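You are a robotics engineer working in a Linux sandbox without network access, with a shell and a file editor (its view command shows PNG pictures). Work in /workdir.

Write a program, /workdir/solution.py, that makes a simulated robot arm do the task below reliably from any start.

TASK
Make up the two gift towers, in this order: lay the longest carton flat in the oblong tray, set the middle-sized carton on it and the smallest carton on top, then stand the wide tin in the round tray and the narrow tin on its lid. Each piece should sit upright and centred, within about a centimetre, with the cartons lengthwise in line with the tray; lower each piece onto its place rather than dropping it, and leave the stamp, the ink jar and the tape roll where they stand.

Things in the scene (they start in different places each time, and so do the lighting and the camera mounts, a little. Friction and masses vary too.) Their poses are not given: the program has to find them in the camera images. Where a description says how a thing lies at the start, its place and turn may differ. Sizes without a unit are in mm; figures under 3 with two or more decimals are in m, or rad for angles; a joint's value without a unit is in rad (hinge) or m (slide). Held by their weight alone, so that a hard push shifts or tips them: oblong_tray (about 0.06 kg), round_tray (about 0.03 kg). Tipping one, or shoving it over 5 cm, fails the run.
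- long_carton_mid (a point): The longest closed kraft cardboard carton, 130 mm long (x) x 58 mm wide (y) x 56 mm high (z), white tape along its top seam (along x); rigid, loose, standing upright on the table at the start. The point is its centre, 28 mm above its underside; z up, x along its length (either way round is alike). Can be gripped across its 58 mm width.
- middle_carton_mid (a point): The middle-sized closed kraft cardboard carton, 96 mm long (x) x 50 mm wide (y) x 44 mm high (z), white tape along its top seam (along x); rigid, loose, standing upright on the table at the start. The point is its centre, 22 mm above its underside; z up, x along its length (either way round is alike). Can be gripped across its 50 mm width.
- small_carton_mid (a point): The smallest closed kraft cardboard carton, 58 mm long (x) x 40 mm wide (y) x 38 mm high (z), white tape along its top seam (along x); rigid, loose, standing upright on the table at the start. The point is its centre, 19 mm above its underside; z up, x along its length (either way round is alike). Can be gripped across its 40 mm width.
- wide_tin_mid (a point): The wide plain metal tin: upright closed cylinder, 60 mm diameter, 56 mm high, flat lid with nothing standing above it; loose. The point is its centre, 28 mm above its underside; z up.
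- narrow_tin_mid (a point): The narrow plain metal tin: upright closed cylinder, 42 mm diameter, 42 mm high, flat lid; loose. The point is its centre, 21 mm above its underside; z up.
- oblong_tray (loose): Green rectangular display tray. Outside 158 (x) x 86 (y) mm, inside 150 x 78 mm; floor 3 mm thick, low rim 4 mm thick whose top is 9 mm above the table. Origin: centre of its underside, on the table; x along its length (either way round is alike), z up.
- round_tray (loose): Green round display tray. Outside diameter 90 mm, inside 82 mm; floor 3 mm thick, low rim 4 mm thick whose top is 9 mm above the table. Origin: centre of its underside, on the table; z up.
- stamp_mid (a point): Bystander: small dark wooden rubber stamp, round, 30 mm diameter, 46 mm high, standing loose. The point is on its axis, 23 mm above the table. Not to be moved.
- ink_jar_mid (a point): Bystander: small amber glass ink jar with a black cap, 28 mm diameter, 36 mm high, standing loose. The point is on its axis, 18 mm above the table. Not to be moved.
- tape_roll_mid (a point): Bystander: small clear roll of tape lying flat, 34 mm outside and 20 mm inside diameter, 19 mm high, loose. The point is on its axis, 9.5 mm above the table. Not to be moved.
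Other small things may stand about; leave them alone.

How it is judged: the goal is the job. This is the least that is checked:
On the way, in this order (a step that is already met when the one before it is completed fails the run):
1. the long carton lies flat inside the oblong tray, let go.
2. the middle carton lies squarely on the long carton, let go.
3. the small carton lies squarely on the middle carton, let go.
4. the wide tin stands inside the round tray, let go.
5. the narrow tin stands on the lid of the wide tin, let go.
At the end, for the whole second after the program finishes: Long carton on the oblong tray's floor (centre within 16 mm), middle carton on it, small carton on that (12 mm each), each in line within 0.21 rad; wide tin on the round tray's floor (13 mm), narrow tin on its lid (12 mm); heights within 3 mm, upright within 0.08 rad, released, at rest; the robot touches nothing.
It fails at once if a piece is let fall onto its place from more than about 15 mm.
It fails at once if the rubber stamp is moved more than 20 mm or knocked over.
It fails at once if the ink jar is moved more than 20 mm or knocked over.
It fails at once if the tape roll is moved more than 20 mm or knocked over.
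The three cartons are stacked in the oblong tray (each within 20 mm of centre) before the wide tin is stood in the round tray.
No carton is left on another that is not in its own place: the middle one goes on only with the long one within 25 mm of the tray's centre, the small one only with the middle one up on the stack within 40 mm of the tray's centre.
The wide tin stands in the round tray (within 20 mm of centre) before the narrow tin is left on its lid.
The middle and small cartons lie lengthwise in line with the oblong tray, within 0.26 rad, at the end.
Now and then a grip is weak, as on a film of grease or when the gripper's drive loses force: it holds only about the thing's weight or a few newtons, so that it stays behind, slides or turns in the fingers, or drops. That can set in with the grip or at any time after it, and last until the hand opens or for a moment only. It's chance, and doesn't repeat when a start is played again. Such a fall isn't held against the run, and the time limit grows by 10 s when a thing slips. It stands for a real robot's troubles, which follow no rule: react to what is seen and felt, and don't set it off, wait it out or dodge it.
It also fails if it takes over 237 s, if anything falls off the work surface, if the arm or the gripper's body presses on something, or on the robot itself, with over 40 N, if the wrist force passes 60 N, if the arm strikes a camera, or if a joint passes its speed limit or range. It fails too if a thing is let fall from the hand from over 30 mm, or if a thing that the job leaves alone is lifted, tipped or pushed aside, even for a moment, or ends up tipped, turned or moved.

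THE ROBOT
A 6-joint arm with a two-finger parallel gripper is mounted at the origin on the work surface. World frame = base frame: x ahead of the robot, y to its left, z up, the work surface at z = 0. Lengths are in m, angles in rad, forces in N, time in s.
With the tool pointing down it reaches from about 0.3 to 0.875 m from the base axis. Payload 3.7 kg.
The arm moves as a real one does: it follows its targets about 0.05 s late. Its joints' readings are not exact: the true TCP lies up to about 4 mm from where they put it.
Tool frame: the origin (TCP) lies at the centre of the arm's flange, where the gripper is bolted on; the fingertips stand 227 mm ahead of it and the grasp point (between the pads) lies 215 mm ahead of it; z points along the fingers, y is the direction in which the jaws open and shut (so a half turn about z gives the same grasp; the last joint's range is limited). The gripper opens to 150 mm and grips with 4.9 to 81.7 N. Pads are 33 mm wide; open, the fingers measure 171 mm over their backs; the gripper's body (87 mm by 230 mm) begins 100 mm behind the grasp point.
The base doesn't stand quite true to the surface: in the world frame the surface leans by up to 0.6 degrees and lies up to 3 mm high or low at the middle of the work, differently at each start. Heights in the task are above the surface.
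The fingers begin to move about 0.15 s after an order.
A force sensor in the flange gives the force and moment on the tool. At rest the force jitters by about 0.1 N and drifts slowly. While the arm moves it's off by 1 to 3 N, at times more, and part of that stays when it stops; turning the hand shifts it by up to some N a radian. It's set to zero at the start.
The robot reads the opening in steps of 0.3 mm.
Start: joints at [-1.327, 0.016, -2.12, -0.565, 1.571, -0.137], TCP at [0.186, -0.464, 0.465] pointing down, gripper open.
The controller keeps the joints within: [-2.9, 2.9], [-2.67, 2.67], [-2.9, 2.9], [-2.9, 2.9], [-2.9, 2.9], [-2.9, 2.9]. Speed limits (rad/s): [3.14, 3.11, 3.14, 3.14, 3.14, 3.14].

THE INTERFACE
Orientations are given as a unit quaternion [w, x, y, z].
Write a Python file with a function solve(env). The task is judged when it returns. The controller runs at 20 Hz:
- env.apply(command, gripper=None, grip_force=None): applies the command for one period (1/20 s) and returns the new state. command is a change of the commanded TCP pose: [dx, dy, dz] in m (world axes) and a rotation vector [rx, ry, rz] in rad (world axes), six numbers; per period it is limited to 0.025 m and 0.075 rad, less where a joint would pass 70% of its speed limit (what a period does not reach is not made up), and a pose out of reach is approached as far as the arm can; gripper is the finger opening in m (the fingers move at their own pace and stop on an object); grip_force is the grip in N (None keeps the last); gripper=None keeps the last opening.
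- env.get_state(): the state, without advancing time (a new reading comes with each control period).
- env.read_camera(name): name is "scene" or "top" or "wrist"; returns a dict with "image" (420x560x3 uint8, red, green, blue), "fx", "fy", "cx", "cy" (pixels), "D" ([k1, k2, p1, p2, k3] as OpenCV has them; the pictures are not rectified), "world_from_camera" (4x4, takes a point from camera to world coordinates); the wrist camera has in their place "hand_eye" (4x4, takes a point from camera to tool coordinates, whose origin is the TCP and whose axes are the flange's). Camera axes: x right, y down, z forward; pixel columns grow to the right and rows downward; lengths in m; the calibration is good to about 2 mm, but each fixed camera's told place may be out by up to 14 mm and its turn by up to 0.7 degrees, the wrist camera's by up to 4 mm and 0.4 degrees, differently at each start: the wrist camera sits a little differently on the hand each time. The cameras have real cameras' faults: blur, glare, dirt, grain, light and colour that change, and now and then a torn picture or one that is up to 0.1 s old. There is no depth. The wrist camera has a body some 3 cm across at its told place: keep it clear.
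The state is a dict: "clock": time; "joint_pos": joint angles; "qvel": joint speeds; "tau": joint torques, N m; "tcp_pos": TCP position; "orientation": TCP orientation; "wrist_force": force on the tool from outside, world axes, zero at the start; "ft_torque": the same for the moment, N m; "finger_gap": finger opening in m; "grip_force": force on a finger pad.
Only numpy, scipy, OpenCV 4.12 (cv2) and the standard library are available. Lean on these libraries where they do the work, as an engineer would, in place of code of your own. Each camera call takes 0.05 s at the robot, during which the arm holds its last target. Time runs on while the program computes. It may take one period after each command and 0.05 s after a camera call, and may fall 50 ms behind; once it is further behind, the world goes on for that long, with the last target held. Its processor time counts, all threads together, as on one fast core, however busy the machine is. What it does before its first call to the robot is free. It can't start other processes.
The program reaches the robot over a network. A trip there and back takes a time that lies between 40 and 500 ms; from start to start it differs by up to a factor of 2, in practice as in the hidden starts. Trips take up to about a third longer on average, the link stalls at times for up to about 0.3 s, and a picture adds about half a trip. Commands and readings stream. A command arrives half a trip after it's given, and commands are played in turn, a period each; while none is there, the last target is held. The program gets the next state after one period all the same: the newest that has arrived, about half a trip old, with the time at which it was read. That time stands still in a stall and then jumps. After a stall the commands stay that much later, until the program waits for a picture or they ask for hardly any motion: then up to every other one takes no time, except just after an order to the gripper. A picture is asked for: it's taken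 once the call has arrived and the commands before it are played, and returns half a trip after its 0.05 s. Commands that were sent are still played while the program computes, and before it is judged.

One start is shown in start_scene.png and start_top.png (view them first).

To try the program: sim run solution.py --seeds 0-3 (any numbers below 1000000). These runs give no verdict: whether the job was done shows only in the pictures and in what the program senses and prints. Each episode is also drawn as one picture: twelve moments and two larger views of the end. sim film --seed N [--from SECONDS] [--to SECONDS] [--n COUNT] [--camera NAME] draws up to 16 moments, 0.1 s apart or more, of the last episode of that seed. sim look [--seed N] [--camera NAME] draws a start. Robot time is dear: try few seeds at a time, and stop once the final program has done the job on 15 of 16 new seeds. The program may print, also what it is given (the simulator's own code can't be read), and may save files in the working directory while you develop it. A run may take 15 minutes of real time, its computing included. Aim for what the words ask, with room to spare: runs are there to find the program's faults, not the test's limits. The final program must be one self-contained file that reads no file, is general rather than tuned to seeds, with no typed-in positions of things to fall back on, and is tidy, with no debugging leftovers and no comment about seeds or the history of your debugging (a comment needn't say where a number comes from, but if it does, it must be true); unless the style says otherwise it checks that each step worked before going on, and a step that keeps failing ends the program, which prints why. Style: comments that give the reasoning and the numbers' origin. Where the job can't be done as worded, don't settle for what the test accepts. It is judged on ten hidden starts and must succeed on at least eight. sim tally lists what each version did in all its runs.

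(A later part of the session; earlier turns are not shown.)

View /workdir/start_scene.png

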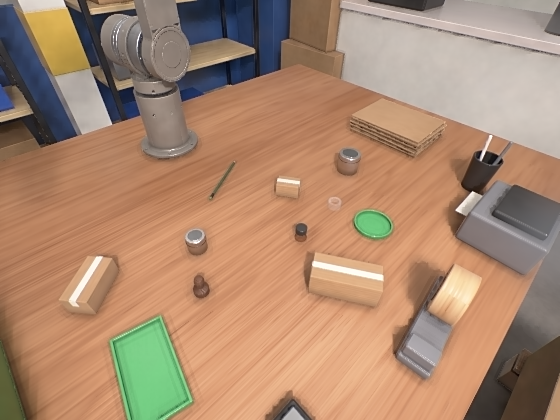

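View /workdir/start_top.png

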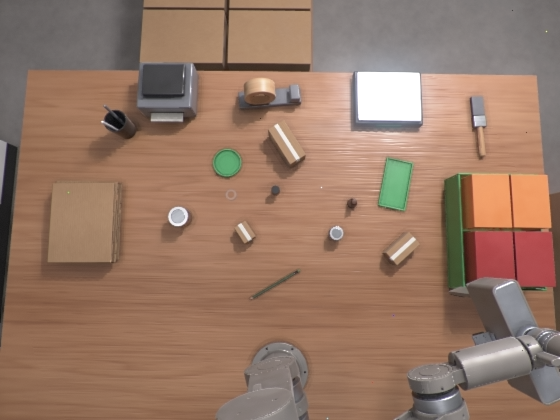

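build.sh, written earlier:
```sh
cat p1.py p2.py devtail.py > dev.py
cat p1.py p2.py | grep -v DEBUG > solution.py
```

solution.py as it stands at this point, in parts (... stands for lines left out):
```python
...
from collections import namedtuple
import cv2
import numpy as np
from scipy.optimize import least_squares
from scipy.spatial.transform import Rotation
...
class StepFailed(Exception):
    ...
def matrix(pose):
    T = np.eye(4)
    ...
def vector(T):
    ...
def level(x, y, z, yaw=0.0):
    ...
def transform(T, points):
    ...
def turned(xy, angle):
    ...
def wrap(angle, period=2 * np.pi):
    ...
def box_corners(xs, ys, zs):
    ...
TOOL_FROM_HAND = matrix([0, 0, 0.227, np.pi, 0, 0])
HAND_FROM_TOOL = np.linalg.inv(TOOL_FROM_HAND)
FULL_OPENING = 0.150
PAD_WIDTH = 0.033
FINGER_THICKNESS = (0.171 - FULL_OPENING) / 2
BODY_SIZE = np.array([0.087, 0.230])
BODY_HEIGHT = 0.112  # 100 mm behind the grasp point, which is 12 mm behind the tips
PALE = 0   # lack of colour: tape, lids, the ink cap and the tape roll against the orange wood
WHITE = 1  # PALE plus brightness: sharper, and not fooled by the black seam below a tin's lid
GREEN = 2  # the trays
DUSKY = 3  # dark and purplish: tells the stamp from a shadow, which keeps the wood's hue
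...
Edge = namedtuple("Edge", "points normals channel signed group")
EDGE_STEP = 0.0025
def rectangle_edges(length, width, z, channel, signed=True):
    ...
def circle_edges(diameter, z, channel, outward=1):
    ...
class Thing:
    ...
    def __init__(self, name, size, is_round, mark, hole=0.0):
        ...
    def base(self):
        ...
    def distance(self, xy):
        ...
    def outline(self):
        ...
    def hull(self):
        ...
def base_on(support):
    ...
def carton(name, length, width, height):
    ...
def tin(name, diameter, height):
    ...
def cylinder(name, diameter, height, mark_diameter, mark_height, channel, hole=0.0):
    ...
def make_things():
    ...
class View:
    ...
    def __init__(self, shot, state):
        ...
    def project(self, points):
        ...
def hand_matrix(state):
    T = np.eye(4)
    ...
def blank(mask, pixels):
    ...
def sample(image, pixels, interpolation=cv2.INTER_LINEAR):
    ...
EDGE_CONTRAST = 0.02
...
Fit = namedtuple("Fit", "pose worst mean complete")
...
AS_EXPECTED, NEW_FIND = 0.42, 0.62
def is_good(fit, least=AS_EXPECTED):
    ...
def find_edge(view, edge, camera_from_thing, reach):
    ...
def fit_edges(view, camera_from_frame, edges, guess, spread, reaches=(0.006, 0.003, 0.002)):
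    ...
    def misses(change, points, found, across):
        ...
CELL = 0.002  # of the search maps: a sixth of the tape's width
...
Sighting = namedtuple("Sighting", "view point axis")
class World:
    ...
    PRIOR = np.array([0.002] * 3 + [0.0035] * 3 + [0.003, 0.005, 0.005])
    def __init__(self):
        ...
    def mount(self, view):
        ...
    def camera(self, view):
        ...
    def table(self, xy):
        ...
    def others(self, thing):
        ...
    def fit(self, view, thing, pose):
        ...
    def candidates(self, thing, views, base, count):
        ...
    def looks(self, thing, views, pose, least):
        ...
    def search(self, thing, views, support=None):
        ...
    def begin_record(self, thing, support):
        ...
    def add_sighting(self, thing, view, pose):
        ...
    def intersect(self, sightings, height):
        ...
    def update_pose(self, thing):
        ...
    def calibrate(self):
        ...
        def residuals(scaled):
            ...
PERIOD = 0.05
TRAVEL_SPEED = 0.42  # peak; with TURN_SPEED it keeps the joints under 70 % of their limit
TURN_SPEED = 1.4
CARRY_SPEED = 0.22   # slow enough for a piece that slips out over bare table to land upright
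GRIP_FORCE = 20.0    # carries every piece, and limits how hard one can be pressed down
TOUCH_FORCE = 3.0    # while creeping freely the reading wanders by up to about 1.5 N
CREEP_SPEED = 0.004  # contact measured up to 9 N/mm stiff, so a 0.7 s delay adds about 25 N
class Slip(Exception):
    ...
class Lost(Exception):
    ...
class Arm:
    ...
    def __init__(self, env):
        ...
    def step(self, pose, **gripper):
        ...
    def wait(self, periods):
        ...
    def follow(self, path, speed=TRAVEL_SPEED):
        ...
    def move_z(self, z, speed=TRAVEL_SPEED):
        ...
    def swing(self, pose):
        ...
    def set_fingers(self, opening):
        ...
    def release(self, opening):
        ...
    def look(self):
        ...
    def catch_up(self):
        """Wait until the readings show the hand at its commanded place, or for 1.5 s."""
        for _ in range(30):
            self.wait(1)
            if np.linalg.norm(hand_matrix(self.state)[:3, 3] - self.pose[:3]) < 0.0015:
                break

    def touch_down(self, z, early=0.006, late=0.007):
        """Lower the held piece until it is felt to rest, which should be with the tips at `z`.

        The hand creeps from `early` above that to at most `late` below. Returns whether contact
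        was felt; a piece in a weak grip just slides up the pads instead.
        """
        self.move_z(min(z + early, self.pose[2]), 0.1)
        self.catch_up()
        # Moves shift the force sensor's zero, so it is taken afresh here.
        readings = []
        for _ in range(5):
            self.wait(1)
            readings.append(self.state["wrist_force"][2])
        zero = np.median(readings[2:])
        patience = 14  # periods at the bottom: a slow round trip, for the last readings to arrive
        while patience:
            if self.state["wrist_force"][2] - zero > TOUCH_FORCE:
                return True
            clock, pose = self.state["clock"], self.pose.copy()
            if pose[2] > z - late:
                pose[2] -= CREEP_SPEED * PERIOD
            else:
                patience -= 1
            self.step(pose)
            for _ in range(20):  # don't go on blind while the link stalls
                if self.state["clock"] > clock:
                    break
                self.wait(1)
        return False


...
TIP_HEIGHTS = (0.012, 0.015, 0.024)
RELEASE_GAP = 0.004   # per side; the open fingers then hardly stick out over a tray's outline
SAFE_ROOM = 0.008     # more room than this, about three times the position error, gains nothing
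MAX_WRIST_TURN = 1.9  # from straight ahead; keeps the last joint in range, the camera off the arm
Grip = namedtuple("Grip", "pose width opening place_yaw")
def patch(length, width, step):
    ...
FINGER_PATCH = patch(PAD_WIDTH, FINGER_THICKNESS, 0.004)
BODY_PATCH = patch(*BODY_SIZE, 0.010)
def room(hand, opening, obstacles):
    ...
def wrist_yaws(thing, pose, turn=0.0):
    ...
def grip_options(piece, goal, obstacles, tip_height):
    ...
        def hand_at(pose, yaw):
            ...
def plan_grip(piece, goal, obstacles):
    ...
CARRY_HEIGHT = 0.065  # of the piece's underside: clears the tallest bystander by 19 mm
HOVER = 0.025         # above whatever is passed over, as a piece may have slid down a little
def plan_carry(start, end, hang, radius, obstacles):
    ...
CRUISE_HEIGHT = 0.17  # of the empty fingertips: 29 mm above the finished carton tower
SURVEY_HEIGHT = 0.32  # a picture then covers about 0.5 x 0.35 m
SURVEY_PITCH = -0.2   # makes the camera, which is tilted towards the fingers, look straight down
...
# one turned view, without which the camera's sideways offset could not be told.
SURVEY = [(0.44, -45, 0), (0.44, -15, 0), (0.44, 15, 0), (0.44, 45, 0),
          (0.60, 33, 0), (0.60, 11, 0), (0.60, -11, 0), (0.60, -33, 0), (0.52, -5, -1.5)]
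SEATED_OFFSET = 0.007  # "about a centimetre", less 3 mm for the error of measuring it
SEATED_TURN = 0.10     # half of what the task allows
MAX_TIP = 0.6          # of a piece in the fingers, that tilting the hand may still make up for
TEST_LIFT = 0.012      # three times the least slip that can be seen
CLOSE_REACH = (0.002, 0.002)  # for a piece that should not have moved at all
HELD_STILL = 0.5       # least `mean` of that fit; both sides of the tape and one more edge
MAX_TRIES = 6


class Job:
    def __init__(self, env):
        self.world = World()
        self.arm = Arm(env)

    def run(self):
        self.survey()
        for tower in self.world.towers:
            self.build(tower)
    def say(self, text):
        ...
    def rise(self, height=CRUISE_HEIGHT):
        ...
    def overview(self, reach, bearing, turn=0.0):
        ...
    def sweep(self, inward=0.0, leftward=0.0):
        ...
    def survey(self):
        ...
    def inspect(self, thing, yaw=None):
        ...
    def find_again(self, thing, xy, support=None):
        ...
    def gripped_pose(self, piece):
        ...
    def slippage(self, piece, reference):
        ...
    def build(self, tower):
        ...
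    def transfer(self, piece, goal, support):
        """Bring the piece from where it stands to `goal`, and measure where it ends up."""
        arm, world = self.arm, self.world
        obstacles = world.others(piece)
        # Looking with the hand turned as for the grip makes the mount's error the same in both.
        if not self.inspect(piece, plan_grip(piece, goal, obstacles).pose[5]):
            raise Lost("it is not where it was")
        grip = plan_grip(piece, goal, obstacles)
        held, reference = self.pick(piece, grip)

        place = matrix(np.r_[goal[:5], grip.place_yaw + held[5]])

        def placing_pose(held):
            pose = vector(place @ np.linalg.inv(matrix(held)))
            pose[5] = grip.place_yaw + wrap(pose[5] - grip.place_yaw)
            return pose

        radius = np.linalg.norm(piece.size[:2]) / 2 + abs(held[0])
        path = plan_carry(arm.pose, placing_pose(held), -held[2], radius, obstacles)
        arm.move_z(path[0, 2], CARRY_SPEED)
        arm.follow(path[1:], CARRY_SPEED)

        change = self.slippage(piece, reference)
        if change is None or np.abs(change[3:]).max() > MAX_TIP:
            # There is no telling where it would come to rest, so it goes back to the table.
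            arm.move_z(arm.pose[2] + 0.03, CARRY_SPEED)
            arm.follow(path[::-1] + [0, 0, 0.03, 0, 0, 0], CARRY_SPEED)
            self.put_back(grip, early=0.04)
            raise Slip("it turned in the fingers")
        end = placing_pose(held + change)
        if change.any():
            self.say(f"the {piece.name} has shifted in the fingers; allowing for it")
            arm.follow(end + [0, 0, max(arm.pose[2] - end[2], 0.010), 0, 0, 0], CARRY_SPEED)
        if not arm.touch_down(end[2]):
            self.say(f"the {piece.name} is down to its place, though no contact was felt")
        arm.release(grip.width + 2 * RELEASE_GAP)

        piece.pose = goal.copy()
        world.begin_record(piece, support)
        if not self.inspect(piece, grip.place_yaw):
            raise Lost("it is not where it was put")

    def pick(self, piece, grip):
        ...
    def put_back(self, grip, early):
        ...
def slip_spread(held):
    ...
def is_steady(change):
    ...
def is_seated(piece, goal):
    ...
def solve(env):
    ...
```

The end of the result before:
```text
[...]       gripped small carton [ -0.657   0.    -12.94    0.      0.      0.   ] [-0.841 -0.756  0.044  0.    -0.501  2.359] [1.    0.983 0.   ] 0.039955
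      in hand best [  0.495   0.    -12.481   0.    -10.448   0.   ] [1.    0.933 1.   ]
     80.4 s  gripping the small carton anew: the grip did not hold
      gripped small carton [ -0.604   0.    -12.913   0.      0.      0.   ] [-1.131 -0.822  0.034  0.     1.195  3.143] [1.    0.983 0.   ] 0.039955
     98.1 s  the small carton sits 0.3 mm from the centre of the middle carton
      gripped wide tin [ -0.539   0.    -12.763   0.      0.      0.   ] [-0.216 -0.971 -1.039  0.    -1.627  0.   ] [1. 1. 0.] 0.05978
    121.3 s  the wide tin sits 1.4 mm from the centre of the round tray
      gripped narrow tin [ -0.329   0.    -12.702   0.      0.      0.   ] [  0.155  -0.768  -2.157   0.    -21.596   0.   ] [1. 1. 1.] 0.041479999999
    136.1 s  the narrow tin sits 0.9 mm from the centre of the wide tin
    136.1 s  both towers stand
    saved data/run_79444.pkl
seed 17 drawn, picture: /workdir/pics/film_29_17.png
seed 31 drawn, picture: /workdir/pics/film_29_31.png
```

```bash
cd /workdir; python3 - <<'E'
def rep(a,b):
    global s
    assert a in s,a
    s=s.replace(a,b)
s=open('p2.py').read()
rep('''        if change.any():
''','''        doubt = 0.0
        if change.any():
''')
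rep('''            arm.follow(end + [0, 0, max(arm.pose[2] - end[2], 0.010), 0, 0, 0], CARRY_SPEED)
        if not arm.touch_down(end[2]):''','''            doubt = 0.004  # a shift is measured only to a few mm
            arm.follow(end + [0, 0, max(arm.pose[2] - end[2], HEIGHT_DOUBT + doubt), 0, 0, 0], CARRY_SPEED)
        if not arm.touch_down(end[2], early=HEIGHT_DOUBT + doubt, late=HEIGHT_DOUBT + doubt):''')
rep("def touch_down(self, z, early=0.006, late=0.007)","def touch_down(self, z, early, late)")
rep("MAX_TRIES = 6\n","HEIGHT_DOUBT = 0.0065  # contact was measured to come within about 5 mm of the predicted height\nMAX_TRIES = 6\n")
rep('''CLOSE_REACH = (0.002, 0.002)  # for a piece that should not have moved at all
''','')
rep("MAX_TRIES = 6\n","MAX_TRIES = 6\n")
rep("HELD_STILL = 0.5       # least `mean` of that fit; both sides of the tape and one more edge\n","")
rep("MAX_TRIES = 6\n","MAX_TRIES = 6\n# A piece that should not have moved in the hand is fitted with a short reach, and counts as\n# seen when half of its edges show: for a carton, both sides of the tape and one more.\nCLOSE_REACH = (0.002, 0.002)\nHELD_STILL = 0.5\n")
open('p2.py','w').write(s)
E
sh build.sh; sed -n '1,/^# -* moving the arm/p' solution.py
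```

```text
"""Build two gift towers: three cartons in the oblong tray, two tins in the round one.

Everything is measured with the wrist camera: it resolves 1 mm or better where the fixed
cameras resolve about 3, and because it sees both the held piece and its place, most of its
mounting error cancels.

1. Survey the table, find each thing by its top face, and refine the camera mount and the
   table plane from the overlap between the views.
2. For each piece: look from close by, choose a grip that clears the neighbours, lift, check
   the piece in the hand, carry it round the other things, check it again, lower it until
   the force sensor feels the support, let go, and look whether it sits right.
3. After a slip, set the piece down or find where it fell, and try again.

Units are m, rad, N and s. A pose is [x, y, z, roll, pitch, yaw] or the matching 4x4 matrix.
"""
from collections import namedtuple

import cv2
import numpy as np
from scipy.optimize import least_squares
from scipy.spatial.transform import Rotation

cv2.setNumThreads(1)  # all threads' time is charged, so more of them gain nothing


class StepFailed(Exception):
    """A step did not work; the message says why."""


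# ---------------------------------------------------------------- geometry

def matrix(pose):
    T = np.eye(4)
    T[:3, :3] = Rotation.from_euler("xyz", pose[3:]).as_matrix()
    T[:3, 3] = pose[:3]
    return T


def vector(T):
    return np.r_[T[:3, 3], Rotation.from_matrix(T[:3, :3]).as_euler("xyz")]


def level(x, y, z, yaw=0.0):
    return np.array([x, y, z, 0.0, 0.0, yaw])


def transform(T, points):
    return points @ T[:3, :3].T + T[:3, 3]


def turned(xy, angle):
    c, s = np.cos(angle), np.sin(angle)
    return xy @ np.array([[c, s], [-s, c]])


def wrap(angle, period=2 * np.pi):
    return (angle + period / 2) % period - period / 2


def box_corners(xs, ys, zs):
    return np.array([[x, y, z] for x in xs for y in ys for z in zs])


# The "hand" frame sits between the fingertips, 227 mm ahead of the flange, with z up, so
# that a hand pointing down has the same kind of pose as a thing standing on the table.
TOOL_FROM_HAND = matrix([0, 0, 0.227, np.pi, 0, 0])
HAND_FROM_TOOL = np.linalg.inv(TOOL_FROM_HAND)
FULL_OPENING = 0.150
PAD_WIDTH = 0.033
FINGER_THICKNESS = (0.171 - FULL_OPENING) / 2
BODY_SIZE = np.array([0.087, 0.230])
BODY_HEIGHT = 0.112  # 100 mm behind the grasp point, which is 12 mm behind the tips


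# ---------------------------------------------------------------- what things look like

# Picture channels. All are logarithms, so an edge is as strong in shade as in full light.
PALE = 0   # lack of colour: tape, lids, the ink cap and the tape roll against the orange wood
WHITE = 1  # PALE plus brightness: sharper, and not fooled by the black seam below a tin's lid
GREEN = 2  # the trays
DUSKY = 3  # dark and purplish: tells the stamp from a shadow, which keeps the wood's hue

# Points on one edge, in the thing's frame, with outward normals. A signed edge has the
# higher channel value on its inside; an unsigned one may go either way. For a thing to
# be recognised, one edge of each group has to show; edges of group None merely help.
Edge = namedtuple("Edge", "points normals channel signed group")
EDGE_STEP = 0.0025


def rectangle_edges(length, width, z, channel, signed=True):
    edges = []
    for axis, (across, along) in enumerate([(length, width), (width, length)]):
        reach = along / 2 - 0.002  # blur rounds the corners off
        for side in (-1, 1):
            points = np.full((max(5, int(along / EDGE_STEP)), 3), z)
            points[:, axis] = side * across / 2
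            points[:, 1 - axis] = np.linspace(-reach, reach, len(points))
            normals = np.tile(side * np.eye(3)[axis], (len(points), 1))
            # One end is enough to fix a thing of known length, and a carton's are often
            # hidden or blurred by the tape's flaps.
            group = "ends" if axis == 0 else side if signed else None
            edges.append(Edge(points, normals, channel, signed, group))
    return edges


def circle_edges(diameter, z, channel, outward=1):
    """A circle as four quarters, so that each can be required to show."""
    count = 4 * max(6, int(np.pi * diameter / EDGE_STEP / 4))
    angles = np.linspace(0, 2 * np.pi, count, endpoint=False)
    radial = np.c_[np.cos(angles), np.sin(angles), np.zeros(count)]
    return [Edge(part * diameter / 2 + [0, 0, z], outward * part, channel, True, quarter)
            for quarter, part in enumerate(np.split(radial, 4))]


class Thing:
    """An upright box or cylinder; its frame is at the centre of its underside.

    `mark` = (length, width, height, channel) is the patch by which it is recognised.
    """

    def __init__(self, name, size, is_round, mark, hole=0.0):
        self.name, self.size, self.is_round = name, np.array(size), is_round
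        self.height = size[2]
        length, width, self.mark_height, self.channel = mark
        if is_round:
            self.edges = circle_edges(length, self.mark_height, self.channel)
            if hole:
                self.edges += circle_edges(hole, self.mark_height, self.channel, outward=-1)
        else:
            self.edges = rectangle_edges(length, width, self.mark_height, self.channel)
        self.floor = self.height  # where a piece set on it rests, above its underside
        self.pose = None          # in the world, once found
        self.support = None       # what it stands on; None for the table
        self.sightings = []       # of it where it stands now

    @property
    def base(self):
        return base_on(self.support)

    def distance(self, xy):
        """Signed distance of world points from the footprint."""
        local = turned(xy - self.pose[:2], -self.pose[5])
        if self.is_round:
            return np.linalg.norm(local, axis=-1) - self.size[0] / 2
        over = np.abs(local) - self.size[:2] / 2
        return np.linalg.norm(np.maximum(over, 0), axis=-1) + np.minimum(over.max(axis=-1), 0)

    def outline(self):
        """Points and normals round the mark, in the thing's frame."""
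        signed = [e for e in self.edges if e.signed]
        return np.vstack([e.points for e in signed]), np.vstack([e.normals for e in signed])

    def hull(self):
        """World points whose convex hull encloses the thing."""
        if self.is_round:
            ring = np.vstack([e.points for e in circle_edges(self.size[0], 0.0, None)])
            points = np.vstack([ring, ring + [0, 0, self.height]])
        else:
            points = box_corners((-0.5, 0.5), (-0.5, 0.5), (0, 1)) * self.size
        return transform(matrix(self.pose), points)


def base_on(support):
    """Height above the table of the underside of whatever stands on `support`."""
    return 0.0 if support is None else support.base + support.floor


# Outer sizes are the task's. The marks' sizes (tape 12 mm wide, ink cap 25 mm, stamp's
# foot 28 mm) were read off rectified wrist pictures.
def carton(name, length, width, height):
    thing = Thing(name, (length, width, height), False, (length, 0.012, height, PALE))
    # The top's own edges are unsigned: kraft is mostly lighter than the wood, but not in
    # shade or against glare. Being rounded, they show about half a mm inside the outline.
    thing.edges = (rectangle_edges(length, 0.012, height, WHITE)
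                   + rectangle_edges(length - 0.001, width - 0.001, height, WHITE, signed=False))
    return thing


def tin(name, diameter, height):
    thing = cylinder(name, diameter, height, diameter, height, PALE)
    thing.edges = circle_edges(diameter - 0.0007, height, WHITE)  # the lid's rim is rounded
    return thing


def cylinder(name, diameter, height, mark_diameter, mark_height, channel, hole=0.0):
    return Thing(name, (diameter, diameter, height), True,
                 (mark_diameter, mark_diameter, mark_height, channel), hole)


def make_things():
    """Return the two towers (tray first, then the pieces in order) and the bystanders."""
    cartons = [Thing("oblong tray", (0.158, 0.086, 0.009), False, (0.158, 0.086, 0.009, GREEN)),
               carton("long carton", 0.130, 0.058, 0.056),
               carton("middle carton", 0.096, 0.050, 0.044),
               carton("small carton", 0.058, 0.040, 0.038)]
    tins = [cylinder("round tray", 0.090, 0.009, 0.090, 0.009, GREEN),
            tin("wide tin", 0.060, 0.056),
            tin("narrow tin", 0.042, 0.042)]
    bystanders = [cylinder("ink jar", 0.028, 0.036, 0.025, 0.036, PALE),
                  cylinder("stamp", 0.030, 0.046, 0.028, 0.018, DUSKY),
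                  cylinder("tape roll", 0.034, 0.019, 0.034, 0.019, PALE, hole=0.020)]
    cartons[0].floor = tins[0].floor = 0.003
    return [cartons, tins], bystanders


# ---------------------------------------------------------------- pictures

class View:
    """One undistorted wrist picture with the hand's pose at that moment."""

    def __init__(self, shot, state):
        self.K = np.array([[shot["fx"], 0, shot["cx"]], [0, shot["fy"], shot["cy"]], [0, 0, 1]])
        self.hand = hand_matrix(state)
        self.mount = HAND_FROM_TOOL @ shot["hand_eye"]
        # The median takes out hot pixels; the added 12 keeps grain in the blacks from
        # dominating the logarithm.
        image = cv2.undistort(cv2.medianBlur(shot["image"], 3), self.K, np.asarray(shot["D"]))
        red, green, blue = cv2.split(np.log(cv2.GaussianBlur(image.astype(np.float32), (0, 0), 0.7) + 12))
        pale = np.minimum(np.minimum(red, green), blue) - np.maximum(np.maximum(red, green), blue)
        self.channels = [pale, pale + blue, green - red, 2 * blue - 2.4 * green]

        # Usable pixels: not the border, the gripper's rail (it fills up to about 50 rows at
        # the bottom, depending on the mount) or the fingers, widened for the mount's error.
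        self.clear = np.zeros(red.shape, np.uint8)
        self.clear[4:-54, 4:-4] = 1
        inner = state["finger_gap"] / 2
        for side in (-1, 1):
            finger = box_corners((-PAD_WIDTH / 2 - 0.003, PAD_WIDTH / 2 + 0.003),
                                 (side * (inner - 0.003), side * (inner + FINGER_THICKNESS + 0.005)),
                                 (-0.003, BODY_HEIGHT))
            blank(self.clear, self.project(transform(np.linalg.inv(self.mount), finger)))

    def project(self, points):
        """Pixels of points given in the camera's frame."""
        pixels = points @ self.K.T
        return pixels[:, :2] / pixels[:, 2:]


def hand_matrix(state):
    T = np.eye(4)
    T[:3, :3] = Rotation.from_quat(state["orientation"], scalar_first=True).as_matrix()
    T[:3, 3] = state["tcp_pos"]
    return T @ TOOL_FROM_HAND


def blank(mask, pixels):
    cv2.fillConvexPoly(mask, cv2.convexHull(np.round(pixels).astype(np.int32)), 0)


def sample(image, pixels, interpolation=cv2.INTER_LINEAR):
    return cv2.remap(image, pixels.astype(np.float32), None, interpolation)


# Least change of a channel per pixel that counts as an edge; above most of the wood grain.
EDGE_CONTRAST = 0.02

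# pose: what fits best. shown: the share of edge points that found their edge, in the worst
# group and on average. complete: whether every signed edge was in view.
Fit = namedtuple("Fit", "pose worst mean complete")

# Least `mean` of a fit. A thing that is expected there needs less than a new find: on a
# tower, a carton's kraft sides do not show against the kraft below.
AS_EXPECTED, NEW_FIND = 0.42, 0.62


def is_good(fit, least=AS_EXPECTED):
    return fit.worst >= 0.5 and fit.mean >= least


def find_edge(view, edge, camera_from_thing, reach):
    """Search across one projected edge, `reach` m to either side.

    Returns the model points in view, the pixels where the edge is strongest, the search
    directions, and whether each point found an edge at all.
    """
    points = transform(camera_from_thing, edge.points)
    pixels = view.project(points)
    tangents = np.cross(edge.normals, [0, 0, 1e-3])
    along = view.project(transform(camera_from_thing, edge.points + tangents)) - pixels
    across = np.c_[-along[:, 1], along[:, 0]] / np.linalg.norm(along, axis=1, keepdims=True)
    outward = view.project(transform(camera_from_thing, edge.points + 1e-3 * edge.normals)) - pixels
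    across *= np.sign((across * outward).sum(axis=1, keepdims=True))

    span = int(np.ceil(reach * view.K[0, 0] / points[:, 2].mean())) + 2
    offsets = np.arange(-span, span + 1.0)
    lines = pixels[:, None] + offsets[:, None] * across[:, None]
    usable = sample(view.clear, lines, cv2.INTER_NEAREST) > 0
    fall = -np.gradient(sample(view.channels[edge.channel], lines), axis=1) * usable
    if not edge.signed:
        fall = np.abs(fall)
    # Of two edges of like strength the one nearer the prediction wins.
    best = np.argmax((fall * np.exp(-0.5 * (offsets / span) ** 2))[:, 1:-1], axis=1) + 1
    before, peak, after = (fall[np.arange(len(best)), best + i] for i in (-1, 0, 1))
    vertex = np.clip(0.5 * (after - before) / np.maximum(2 * peak - before - after, 1e-6), -1, 1)
    found = pixels + (offsets[best] + vertex)[:, None] * across
    seen = usable[:, span - 2:span + 3].all(axis=1)
    return edge.points[seen], found[seen], across[seen], peak[seen] > EDGE_CONTRAST


def fit_edges(view, camera_from_frame, edges, guess, spread, reaches=(0.006, 0.003, 0.002)):
    """Move a thing from `guess` until its edges lie on those in the picture.

    `spread` is how far each pose component is expected to be off; zero holds it fixed.
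    """
    free = np.flatnonzero(spread)
    steps = np.diag(spread)[free]
    change = np.zeros(len(free))

    def misses(change, points, found, across):
        T = camera_from_frame @ matrix(guess + change @ steps)
        return ((view.project(transform(T, points)) - found) * across).sum(axis=1)

    for reach in reaches:
        T = camera_from_frame @ matrix(guess + change @ steps)
        # Unsigned edges are easily mistaken for shadows, so they only search close by.
        matches = [find_edge(view, e, T, reach if e.signed else min(reach, 0.003)) for e in edges]
        *data, strong = (np.concatenate(part) for part in zip(*matches))
        if strong.sum() < 12:
            return Fit(guess, 0.0, 0.0, False)
        data = [part[strong] for part in data]
        # The arctangent lets go of points that miss by much of the reach. Neighbouring points
        # err alike, so about ten of them count as one against the guess: hence the 3.
        scale = max(0.8, reach * view.K[0, 0] / T[2, 3] / 3)
        change = least_squares(lambda c: np.r_[scale * np.arctan(misses(c, *data) / scale), 3 * c],
                               change, ftol=1e-3, max_nfev=12).x

    # An edge point "shows" if its edge lies within 1.5 pixels, or 1.2 mm when that is more.
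    tolerance = max(1.5, 0.0012 * view.K[0, 0] / T[2, 3])
    shares, groups, complete = [], {}, True
    for edge, (*data, strong) in zip(edges, matches):
        if len(strong) >= max(3, len(edge.points) / 4):
            shares.append(np.mean(strong & (np.abs(misses(change, *data)) < tolerance)))
            if edge.group is not None:
                groups[edge.group] = max(groups.get(edge.group, 0.0), shares[-1])
        elif edge.signed:
            complete = False
    if len(groups) < 2:
        return Fit(guess, 0.0, 0.0, False)
    return Fit(guess + change @ steps, min(groups.values()), np.mean(shares), complete)


# ---------------------------------------------------------------- the model of the table

CELL = 0.002  # of the search maps: a sixth of the tape's width

# The centre of a thing's mark and its x axis, in the camera's frame so that they stay valid
# when the mount is refined.
Sighting = namedtuple("Sighting", "view point axis")


class World:
    """Where the things stand, how the table lies and how the camera sits on the hand."""

    # Expected errors, about half the task's bounds: the camera's place (4 mm) and turn
    # (0.4 degrees), the table's height (3 mm, plus the arm's 4) and lean (0.6 degrees).
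    PRIOR = np.array([0.002] * 3 + [0.0035] * 3 + [0.003, 0.005, 0.005])

    def __init__(self):
        self.towers, self.bystanders = make_things()
        self.things = [t for tower in self.towers for t in tower] + self.bystanders
        self.errors = np.zeros(9)
        self.mount_error = np.eye(4)
        self.records = []  # (height of the mark above the table, sightings) per standing place

    def mount(self, view):
        return view.mount @ self.mount_error

    def camera(self, view):
        return view.hand @ self.mount(view)

    def table(self, xy):
        """Height of the table; the lean is taken about mid-reach."""
        return self.errors[6] + (np.asarray(xy) - [0.5, 0.0]) @ self.errors[7:]

    def others(self, thing):
        return [t for t in self.things if t is not thing and t.pose is not None]

    def fit(self, view, thing, pose):
        spread = np.array([0.005, 0.005, 0.008, 0, 0, 0 if thing.is_round else 0.1])
        return fit_edges(view, np.linalg.inv(self.camera(view)), thing.edges, pose, spread)

    def candidates(self, thing, views, base, count):
        """Poses at which the mark stands out most from its surroundings.

        The views are merged into a map of the plane the mark lies in, where it has its true
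        size, leaving out the things that are already known.
        """
        centres = np.array([self.camera(v)[:2, 3] for v in views])
        low = centres.min(axis=0) - 0.3  # a survey picture covers 0.3 m to either side
        shape = np.round((centres.max(axis=0) + 0.3 - low) / CELL).astype(int)
        z = self.table(low) + base + thing.mark_height
        plane = np.array([[CELL, 0, low[0]], [0, CELL, low[1]], [*CELL * self.errors[7:], z], [0, 0, 1]])
        total, weight = np.zeros((2, shape[1], shape[0]), np.float32)
        for view in views:
            camera_from_world = np.linalg.inv(self.camera(view))
            free = view.clear.copy()
            for other in self.others(thing):
                if other.base + other.height > base + 0.010:  # trays and supports hide nothing
                    blank(free, view.project(transform(camera_from_world, other.hull())))
            # Fading each picture out towards its borders avoids seams.
            fade = np.minimum(cv2.distanceTransform(free, cv2.DIST_L2, 3), 60)
            value, fade = (cv2.warpPerspective(image, view.K @ camera_from_world[:3] @ plane, tuple(shape),
                                               flags=cv2.INTER_LINEAR | cv2.WARP_INVERSE_MAP)
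                           for image in (view.channels[thing.channel], fade))
            total += value * fade
            weight += fade
        # Only the direction of a clear slope counts, not its strength, so that a faint but
        # whole outline beats one strong edge of some clutter. Unseen cells have no slope.
        picture = cv2.GaussianBlur(total / np.maximum(weight, 1e-6), (5, 5), 0.8)
        slope = np.dstack(np.gradient(picture)[::-1])
        slope /= np.linalg.norm(slope, axis=2, keepdims=True) + EDGE_CONTRAST
        slope[cv2.erode(weight, np.ones((5, 5))) <= 0] = 0

        points, normals = thing.outline()
        cells = int(np.linalg.norm(points, axis=1).max() / CELL) + 1
        # Steps of 5 degrees put the end of the longest tape at most 3 mm off.
        yaws = [0.0] if thing.is_round else np.radians(np.arange(0, 180, 5))
        scores = []
        for yaw in yaws:
            kernel = np.zeros((2 * cells + 1, 2 * cells + 1, 2), np.float32)
            columns, rows = (np.round(turned(points[:, :2], yaw) / CELL).astype(int) + cells).T
            np.add.at(kernel, (rows, columns), -turned(normals[:, :2], yaw) / len(points))
            scores.append(sum(cv2.filter2D(slope[..., i], -1, kernel[..., i]) for i in range(2)))
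        scores = np.array(scores)
        score = scores.max(axis=0)
        poses = []
        for _ in range(count):
            column, row = cv2.minMaxLoc(score)[3]
            xy = low + CELL * np.array([column, row])
            poses.append(level(*xy, self.table(xy) + base, yaws[scores[:, row, column].argmax()]))
            cv2.circle(score, (column, row), int(max(0.02, thing.size[0] / 2) / CELL), 0, -1)
        return poses

    def looks(self, thing, views, pose, least):
        """Fit the thing near `pose` in each view that shows all of its mark."""
        mark = transform(matrix(pose), thing.outline()[0])
        fits = []
        for view in views:
            pixels = view.project(transform(np.linalg.inv(self.camera(view)), mark))
            if sample(view.clear, pixels[None], cv2.INTER_NEAREST).mean() > 0.8:
                fit = self.fit(view, thing, pose)
                # A thing of another size fits only at a wrong height.
                if fit.complete and is_good(fit, least) and abs(fit.pose[2] - pose[2]) < 0.02:
                    fits.append((view, fit))
        return fits

    def search(self, thing, views, support=None):
        """Find a thing standing on `support`; return whether it was there."""
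        for pose in self.candidates(thing, views, base_on(support), count=5):
            if support is not None and support.distance(pose[:2]) > 0:
                continue
            fits = self.looks(thing, views, pose, NEW_FIND)
            if fits:
                self.begin_record(thing, support)
                for view, fit in fits:
                    self.add_sighting(thing, view, fit.pose)
                return True
        return False

    def begin_record(self, thing, support):
        """The thing stands in a new place; earlier sightings now only serve the calibration."""
        thing.support, thing.sightings = support, []
        self.records.append((thing.base + thing.mark_height, thing.sightings))

    def add_sighting(self, thing, view, pose):
        T = np.linalg.inv(self.camera(view)) @ matrix(pose)
        thing.sightings.append(Sighting(view, transform(T, np.array([0, 0, thing.mark_height])), T[:3, 0]))
        self.update_pose(thing)

    def intersect(self, sightings, height):
        """Where the lines of sight meet the plane `height` above the table.

        Returns those points, their weighted mean, and by what share each measured distance
        would have to grow to get there.
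        """
        cameras = np.array([self.camera(s.view) for s in sightings])
        origins = cameras[:, :3, 3]
        rays = np.einsum("nij,nj->ni", cameras[:, :3, :3], [s.point for s in sightings])
        stretch = ((self.table(origins[:, :2]) + height - origins[:, 2])
                   / (rays[:, 2] - rays[:, :2] @ self.errors[7:]))
        points = origins[:, :2] + stretch[:, None] * rays[:, :2]
        # Close views count far more: they are sharper, and taken with the arm posed nearly as
        # for the grip, so they share its error.
        weights = np.linalg.norm(rays, axis=1) ** -4
        return points, np.average(points, axis=0, weights=weights), stretch - 1

    def update_pose(self, thing):
        xy = self.intersect(thing.sightings, thing.base + thing.mark_height)[1]
        axes = np.array([self.camera(s.view)[:2, :3] @ s.axis for s in thing.sightings])
        yaw = np.angle(np.sum((axes @ [1, 1j]) ** 2)) / 2  # squared: either way round is alike
        thing.pose = level(*xy, self.table(xy) + thing.base, yaw)

    def calibrate(self):
        """Choose the mount and table errors that make all sightings of each thing agree."""
        def residuals(scaled):
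            self.errors = scaled * self.PRIOR
            self.mount_error = matrix(self.errors[:6])
            parts = [scaled]
            for height, sightings in filter(lambda record: record[1], self.records):
                points, centre, stretch = self.intersect(sightings, height)
                # A pixel of a survey view is 1 mm, and about 1 % of a thing's size.
                parts += [(points - centre).ravel() / 0.001, stretch / 0.01]
            return np.concatenate(parts)

        best = least_squares(residuals, self.errors / self.PRIOR, loss="soft_l1", ftol=1e-3)
        residuals(best.x)  # leaves the solution, not the last trial, in force
        for thing in self.things:
            if thing.sightings:
                self.update_pose(thing)


# ---------------------------------------------------------------- moving the arm
```

```bash
cd /workdir; sed -i 's/^# pose: what fits best. shown: the share of edge points that found their edge, in the worst/# pose: what fits best. worst, mean: the share of edge points that found their edge, in the worst/' p1.py; sh build.sh; cat > cov.py <<'E'
import pickle,glob
from p1 import *
sh,st=pickle.load(open('data/run_98651.pkl','rb')); views=[View(*s) for s in sh[:9]]; w=World()
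for t in (w.things[0],w.things[1],w.things[5]):
  print(t.name)
  for r in np.arange(.34,.77,.04):
    row=''
    for b in np.radians(np.arange(-60,61,4)):
        n=9
        for yaw in (np.arange(0,3.1,.4) if t is w.things[1] else [-.35,0,.35]):
            m=transform(matrix(level(r*np.cos(b),r*np.sin(b),0,yaw)),t.outline()[0]); k=0
            for v in views:
                k+=sample(v.clear,v.project(transform(np.linalg.inv(w.camera(v)),m))[None],0).mean()>.97
            n=min(n,k)
        row+=str(n) if n else '.'
    print('%.2f'%r,row)
P=[];ims=[]
for fn in sorted(glob.glob('data/run_*.pklk')):
    sh,st=pickle.load(open(fn[:-1],'rb')); poses,err=pickle.load(open(fn,'rb'))[:2]; P.append(poses)
    w.errors=err; w.mount_error=matrix(err[:6]); views=[View(*s) for s in sh[:9]]; col=[]
    for t,p in zip(w.bystanders,poses[7:]):
        t.pose=p
        px=[v.project(transform(np.linalg.inv(w.camera(v)),p[None,:3]))[0] for v in views]
        i=np.argmin([np.linalg.norm(q-[277,190]) for q in px]); v=views[i]
        im=cv2.resize(cv2.getRectSubPix(cv2.undistort(sh[i][0]['image'],v.K,sh[i][0]['D'])[...,::-1].copy(),(64,64),tuple(map(float,px[i]))),None,fx=2.5,fy=2.5)
        h=v.project(transform(np.linalg.inv(w.camera(v)),t.hull()))
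        cv2.polylines(im,[cv2.convexHull(((h-px[i]+32)*2.5).astype(np.int32))],True,(255,0,0)); col.append(im)
    ims.append(np.vstack(col))
while len(ims)%10: ims.append(ims[0]*0)
cv2.imwrite('m0.png',np.vstack([np.hstack(ims[i:i+10]) for i in range(0,len(ims),10)]))
P=np.array(P); r=np.hypot(P[...,0],P[...,1]); b=np.degrees(np.arctan2(P[...,1],P[...,0]))
print(r.min(0).round(2),r.max(0).round(2),b.min(0).round(),b.max(0).round(),sep='\n')
E
python3 cov.py
```

View /workdir/m0.png

```text
oblong tray
0.34 .........11....................
0.38 .......11111...................
0.42 ..111111122211111111111..111111
0.46 ..111111.12222112111111.1111111
0.50 ..11111112222222111111111111111
0.54 .111111121222222111111121111111
0.58 111..1332222334422212233221.111
0.62 ......111112222211111.11111....
0.66 .....1111112221111111111111....
0.70 ....11111122111111111211111....
0.74 ...1111.2221.12211.1221.111....
long carton
0.34 .........11....................
0.38 ........11111..................
0.42 ..111111.2221111.111111.1111111
0.46 ..111111.1222222.111111.1111111
0.50 ..11111111222222111111111111111
0.54 1111121221222233211111221111111
0.58 1111113322133344122222322221111
0.62 .....1111112222211111111111....
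0.66 .....1111112221111111111111....
0.70 ...111112221112211122211111....
0.74 ...111111211112211112111111....
wide tin
0.34 ......111111...................
0.38 1111111233221112221111122111111
0.42 .111111132222222311111121111111
0.46 .111111132222222311111121111111
0.50 1111211222223223311211221111111
0.54 1111133334433444522234333222111
0.58 1111123332433444522224332222111
0.62 111..2333232244432111433211.111
0.66 ..11112222222333212223111111...
0.70 ..11111122222322211222111111...
0.74 ..11111122221222211222111111...
[0.58 0.43 0.44 0.42 0.56 0.43 0.42 0.49 0.42 0.43]
[0.72 0.7  0.72 0.69 0.7  0.71 0.71 0.65 0.75 0.66]
[-32. -48. -42. -45. -34. -45. -48. -25. -46. -24.]
[30. 19. 51. 47. 33. 35. 36. 23. 42. 27.]
```

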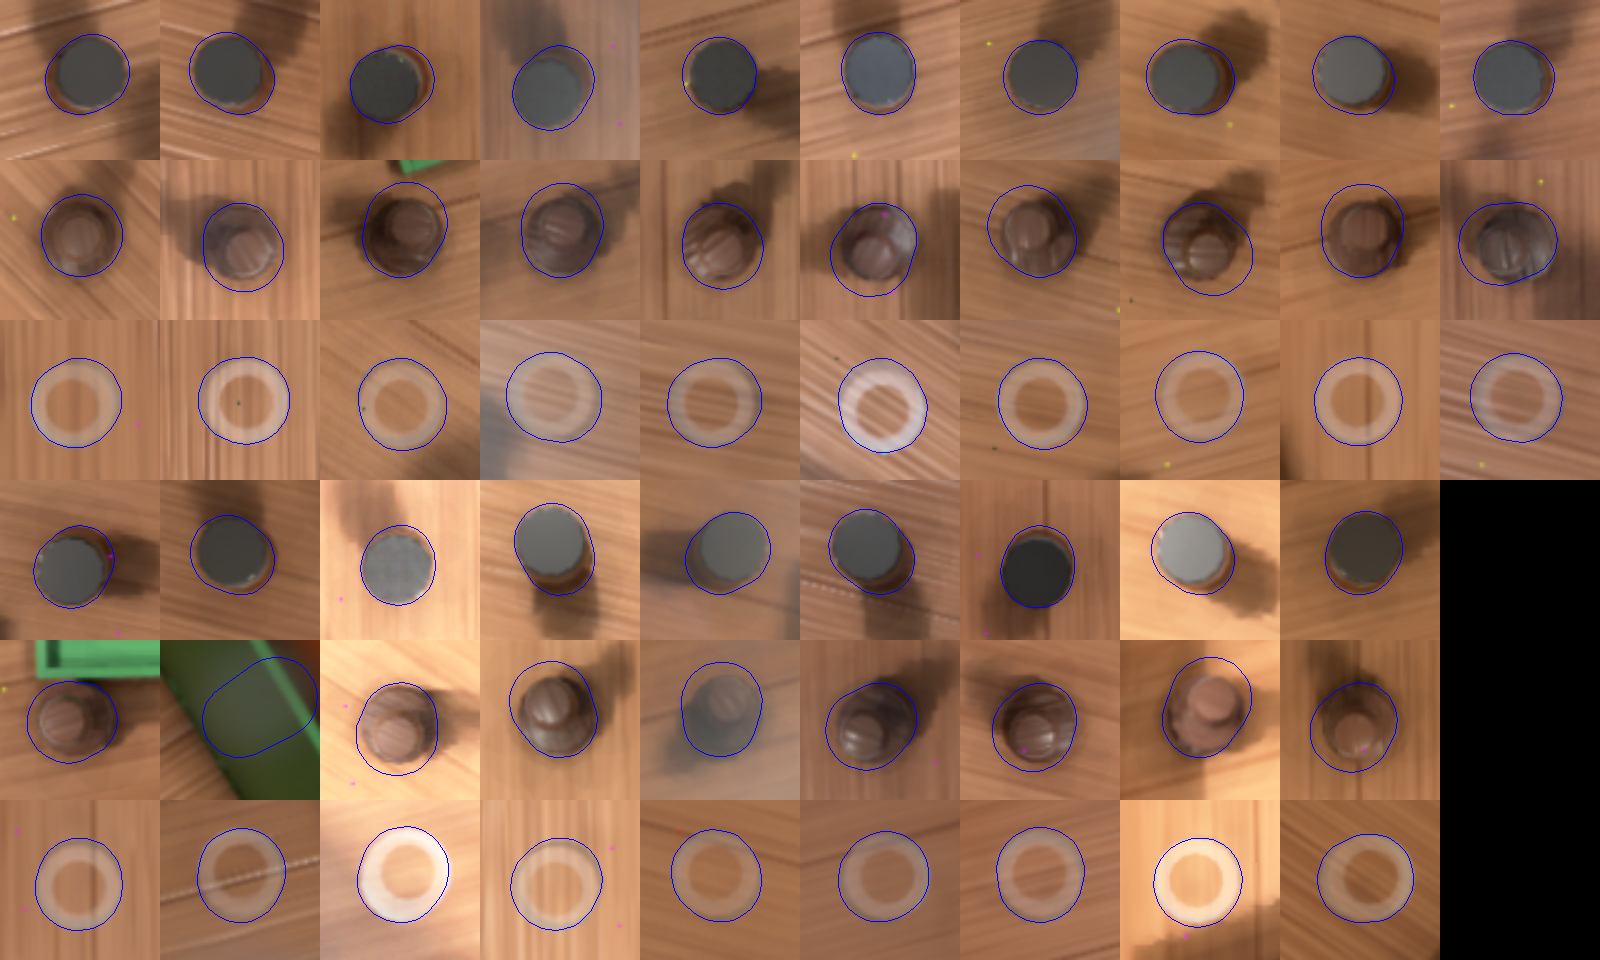

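```bash
cd /workdir; cat > st2.py <<'E'
import pickle,glob,re
src=open('p1.py').read().replace("            column, row = cv2.minMaxLoc(score)[3]\n","            column, row = cv2.minMaxLoc(score)[3]; SC.append(score[row,column])\n")
SC=[]; exec(src)
np.set_printoptions(precision=2,suppress=True,linewidth=200)
for fn in sorted(glob.glob('data/run_*.pklk')):
    sh,st=pickle.load(open(fn[:-1],'rb')); poses,err=pickle.load(open(fn,'rb'))[:2]
    w=World(); w.errors=err; w.mount_error=matrix(err[:6]); views=[View(*s) for s in sh[:9]]
    for t,p in zip(w.things[:8],poses): t.pose=p
    base=[(v.channels[3].copy(),) for v in views]; out=fn[9:14]; t=w.things[8]
    for k in (0,.3,.6,1.0):
        for v,(d,) in zip(views,base):
            blue=v.channels[1]-v.channels[0]; green=(2*blue-d)/2.4
            v.channels[3]=d-k*green+ (0 if k==0 else 0)
        SC.clear(); c=w.candidates(t,views,0,2); out+=' | %s %s'%(np.array(SC),((c[0]-poses[8])[:2]*1e3).round())
    for v,(d,) in zip(views,base): v.channels[3]=np.minimum(d, d-2*np.maximum(v.channels[2]+.15,0))
    SC.clear(); c=w.candidates(t,views,0,2); out+=' || %s %s'%(np.array(SC),((c[0]-poses[8])[:2]*1e3).round())
    print(out)
E
python3 st2.py
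cat > cov2.py <<'E'
import pickle
from p1 import *
sh,st=pickle.load(open('data/run_98651.pkl','rb')); w=World(); t=w.things[1]
for H,ri,ro,ai,ao in [(.32,.44,.6,(-45,-15,15,45),(-33,-11,11,33)),(.35,.41,.59,(-45,-17,11,39),(-36,-14,8,30)),(.35,.41,.58,(-44,-15,14,43),(-36,-13,10,33))]:
  views=[]
  for r,b,tn in [(ri,a,0) for a in ai]+[(ro,a,0) for a in ao]+[(.52,-5,-1.5)]:
    v=View(*sh[0]); b=np.radians(b); v.hand=matrix([r*np.cos(b),r*np.sin(b),H,0,-.2,b+tn]); views.append(v)
  print(H,ri,ro)
  for r in np.arange(.36,.77,.03):
    row=''
    for b in np.radians(np.arange(-56,57,2)):
        n=9
        for yaw in np.arange(0,3.1,.4):
            m=transform(matrix(level(r*np.cos(b),r*np.sin(b),0,yaw)),t.outline()[0])
            n=min(n,sum(sample(v.clear,v.project(transform(np.linalg.inv(w.camera(v)),m))[None],0).mean()>.97 for v in views))
        row+=str(n) if n else '.'
    print('%.2f'%r,row)
E
python3 cov2.py
```

```text
1703. | [0.84 0.62] [0. 0.] | [0.86 0.63] [0. 0.] | [0.87 0.63] [0. 0.] | [0.88 0.65] [0. 0.] || [0.84 0.58] [0. 0.]
20558 | [0.83 0.63] [0. 0.] | [0.84 0.64] [ 0. -2.] | [0.85 0.64] [ 0. -2.] | [0.86 0.65] [ 0. -2.] || [0.83 0.61] [0. 0.]
2645. | [0.84 0.65] [0. 0.] | [0.87 0.67] [0. 0.] | [0.89 0.68] [0. 0.] | [0.9  0.68] [0. 0.] || [0.84 0.65] [0. 0.]
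33509 | [0.8  0.61] [0. 0.] | [0.82 0.62] [0. 0.] | [0.83 0.63] [0. 0.] | [0.84 0.66] [ 2. -2.] || [0.8  0.58] [0. 0.]
37820 | [0.79 0.57] [0. 0.] | [0.79 0.61] [ 0. -2.] | [0.79 0.63] [ 0. -2.] | [0.79 0.64] [-4. -4.] || [0.79 0.58] [0. 0.]
38904 | [0.82 0.64] [0. 0.] | [0.82 0.64] [0. 0.] | [0.79 0.64] [0. 0.] | [0.81 0.65] [ 4. -2.] || [0.81 0.6 ] [0. 0.]
39344 | [0.82 0.64] [0. 0.] | [0.83 0.65] [0. 0.] | [0.84 0.66] [ 0. -2.] | [0.85 0.67] [ 2. -2.] || [0.82 0.62] [0. 0.]
41696 | [0.84 0.63] [0. 0.] | [0.84 0.64] [0. 0.] | [0.84 0.65] [0. 0.] | [0.84 0.68] [0. 0.] || [0.84 0.6 ] [0. 0.]
44567 | [0.83 0.61] [0. 0.] | [0.85 0.63] [ 0. -2.] | [0.87 0.66] [ 0. -2.] | [0.88 0.68] [ 0. -2.] || [0.83 0.61] [0. 0.]
75674 | [0.79 0.61] [0. 0.] | [0.8  0.62] [2. 0.] | [0.81 0.64] [2. 0.] | [0.83 0.67] [2. 0.] || [0.78 0.61] [0. 0.]
77721 | [0.8  0.59] [0. 0.] | [0.8  0.62] [0. 0.] | [0.78 0.68] [0. 0.] | [0.76 0.68] [  0. -18.] || [0.81 0.58] [0. 0.]
79444 | [0.66 0.64] [0. 0.] | [0.7  0.65] [  6. 578.] | [0.75 0.63] [  8. 580.] | [0.8  0.63] [  8. 580.] || [0.68 0.61] [0. 2.]
88850 | [0.8  0.61] [0. 0.] | [0.82 0.64] [ 0. -2.] | [0.84 0.66] [ 0. -2.] | [0.85 0.69] [ 0. -2.] || [0.79 0.62] [ 0. -2.]
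92840 | [0.86 0.57] [0. 0.] | [0.87 0.61] [0. 0.] | [0.88 0.65] [0. 0.] | [0.89 0.69] [0. 0.] || [0.86 0.57] [0. 0.]
94714 | [0.8  0.53] [0. 0.] | [0.82 0.57] [0. 0.] | [0.84 0.59] [0. 0.] | [0.85 0.61] [0. 0.] || [0.79 0.56] [0. 0.]
95915 | [0.77 0.6 ] [0. 0.] | [0.77 0.63] [0. 0.] | [0.81 0.64] [-4. -4.] | [0.85 0.66] [-4. -4.] || [0.77 0.63] [0. 0.]
96706 | [0.86 0.67] [0. 0.] | [0.88 0.7 ] [0. 0.] | [0.88 0.69] [0. 0.] | [0.89 0.68] [0. 0.] || [0.86 0.64] [0. 0.]
97535 | [0.81 0.61] [0. 0.] | [0.78 0.67] [0. 0.] | [0.71 0.69] [0. 2.] | [0.74 0.7 ] [ -4. -14.] || [0.81 0.59] [0. 0.]
98651 | [0.75 0.6 ] [0. 0.] | [0.77 0.62] [0. 0.] | [0.77 0.64] [ 0. -2.] | [0.8  0.65] [ 0. -4.] || [0.75 0.59] [0. 0.]
0.32 0.44 0.6
0.36 .............11111111....................................
0.39 .11111111111..1222221111111....11111111111....11111111111
0.42 .1111111111111.12222211111111..1111111111111..11111111111
0.45 .1111111111111..1222222211112...111111111111..11111111111
0.48 .1111111111111111222222222222111111111111111..11111111111
0.51 111111111111111111222222222222111111111111111111111111111
0.54 111111112121222211222223223333211111111212222211111111111
0.57 111111111233332222123333344441122222222222332222222111111
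0.60 ........11222321111222222333411111111111122321111111.....
0.63 ........1111111111112222222221111111111112111111111......
0.66 ........1111111111112222211111111111111111111111111......
0.69 .....11111111111222112221112221111111122211111111111.....
0.72 ....111111111112222111111122221111111222211111111111.....
0.75 ....1111......11221......11221......11221........11......
0.35 0.41 0.59
0.36 111111111111223222211111111121111111111111211111111111111
0.39 .11111111111112322221111111122111111111111221111111111111
0.42 .11111111111112222222211112222111111111111111111111111111
0.45 111111111111112222222222222222111111111111211111111111111
0.48 111111111111122122222222222332111111111112211111111111111
0.51 111111111122222222222222333333221111112222222111111111111
0.54 111111123333333321333344444434222222333233332222221111111
0.57 1....1112223333221322233344433211112223233321111111111111
0.60 .......1121111111.12222322233211111112222111111111.......
0.63 .......1111111111112222222222111111111121111111111.......
0.66 .....1111111111122112222211222111111112211111111111......
0.69 .11111111111222222112223222221111122222211111111111......
0.72 .11111111111222222112122222221111122222211111111111......
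0.75 ..1111......111221.....111221.....111221........11.......
0.35 0.41 0.58
0.36 .11111111111222222211111111111111111111111112111111111111
0.39 .11111111111112322221111111111211111111111112111111111111
0.42 .11111111111112222222211111222111111111111111111111111111
0.45 .11111111111112222222222222222111111111111111111111111111
0.48 111111111111112222222222222223211111111111122111111111111
0.51 111111211122222223222222233333322111111122222221111111111
0.54 111111122333333321333334444443322222223323333222222211111
0.57 11...1111223333321322223334443211111122323333211111111.11
0.60 ......1111211111111222222222331111111112221111111111.....
0.63 ......1111111111111222222222221111111111211111111111.....
0.66 .....11111111111221122222111221111111112211111111111.....
0.69 .1111111111112222211222222222211111122222111111111111....
0.72 .111111111111222221121122222211111112222211111111111.....
0.75 ..11.........11111......111.11......11111..........1.....
```

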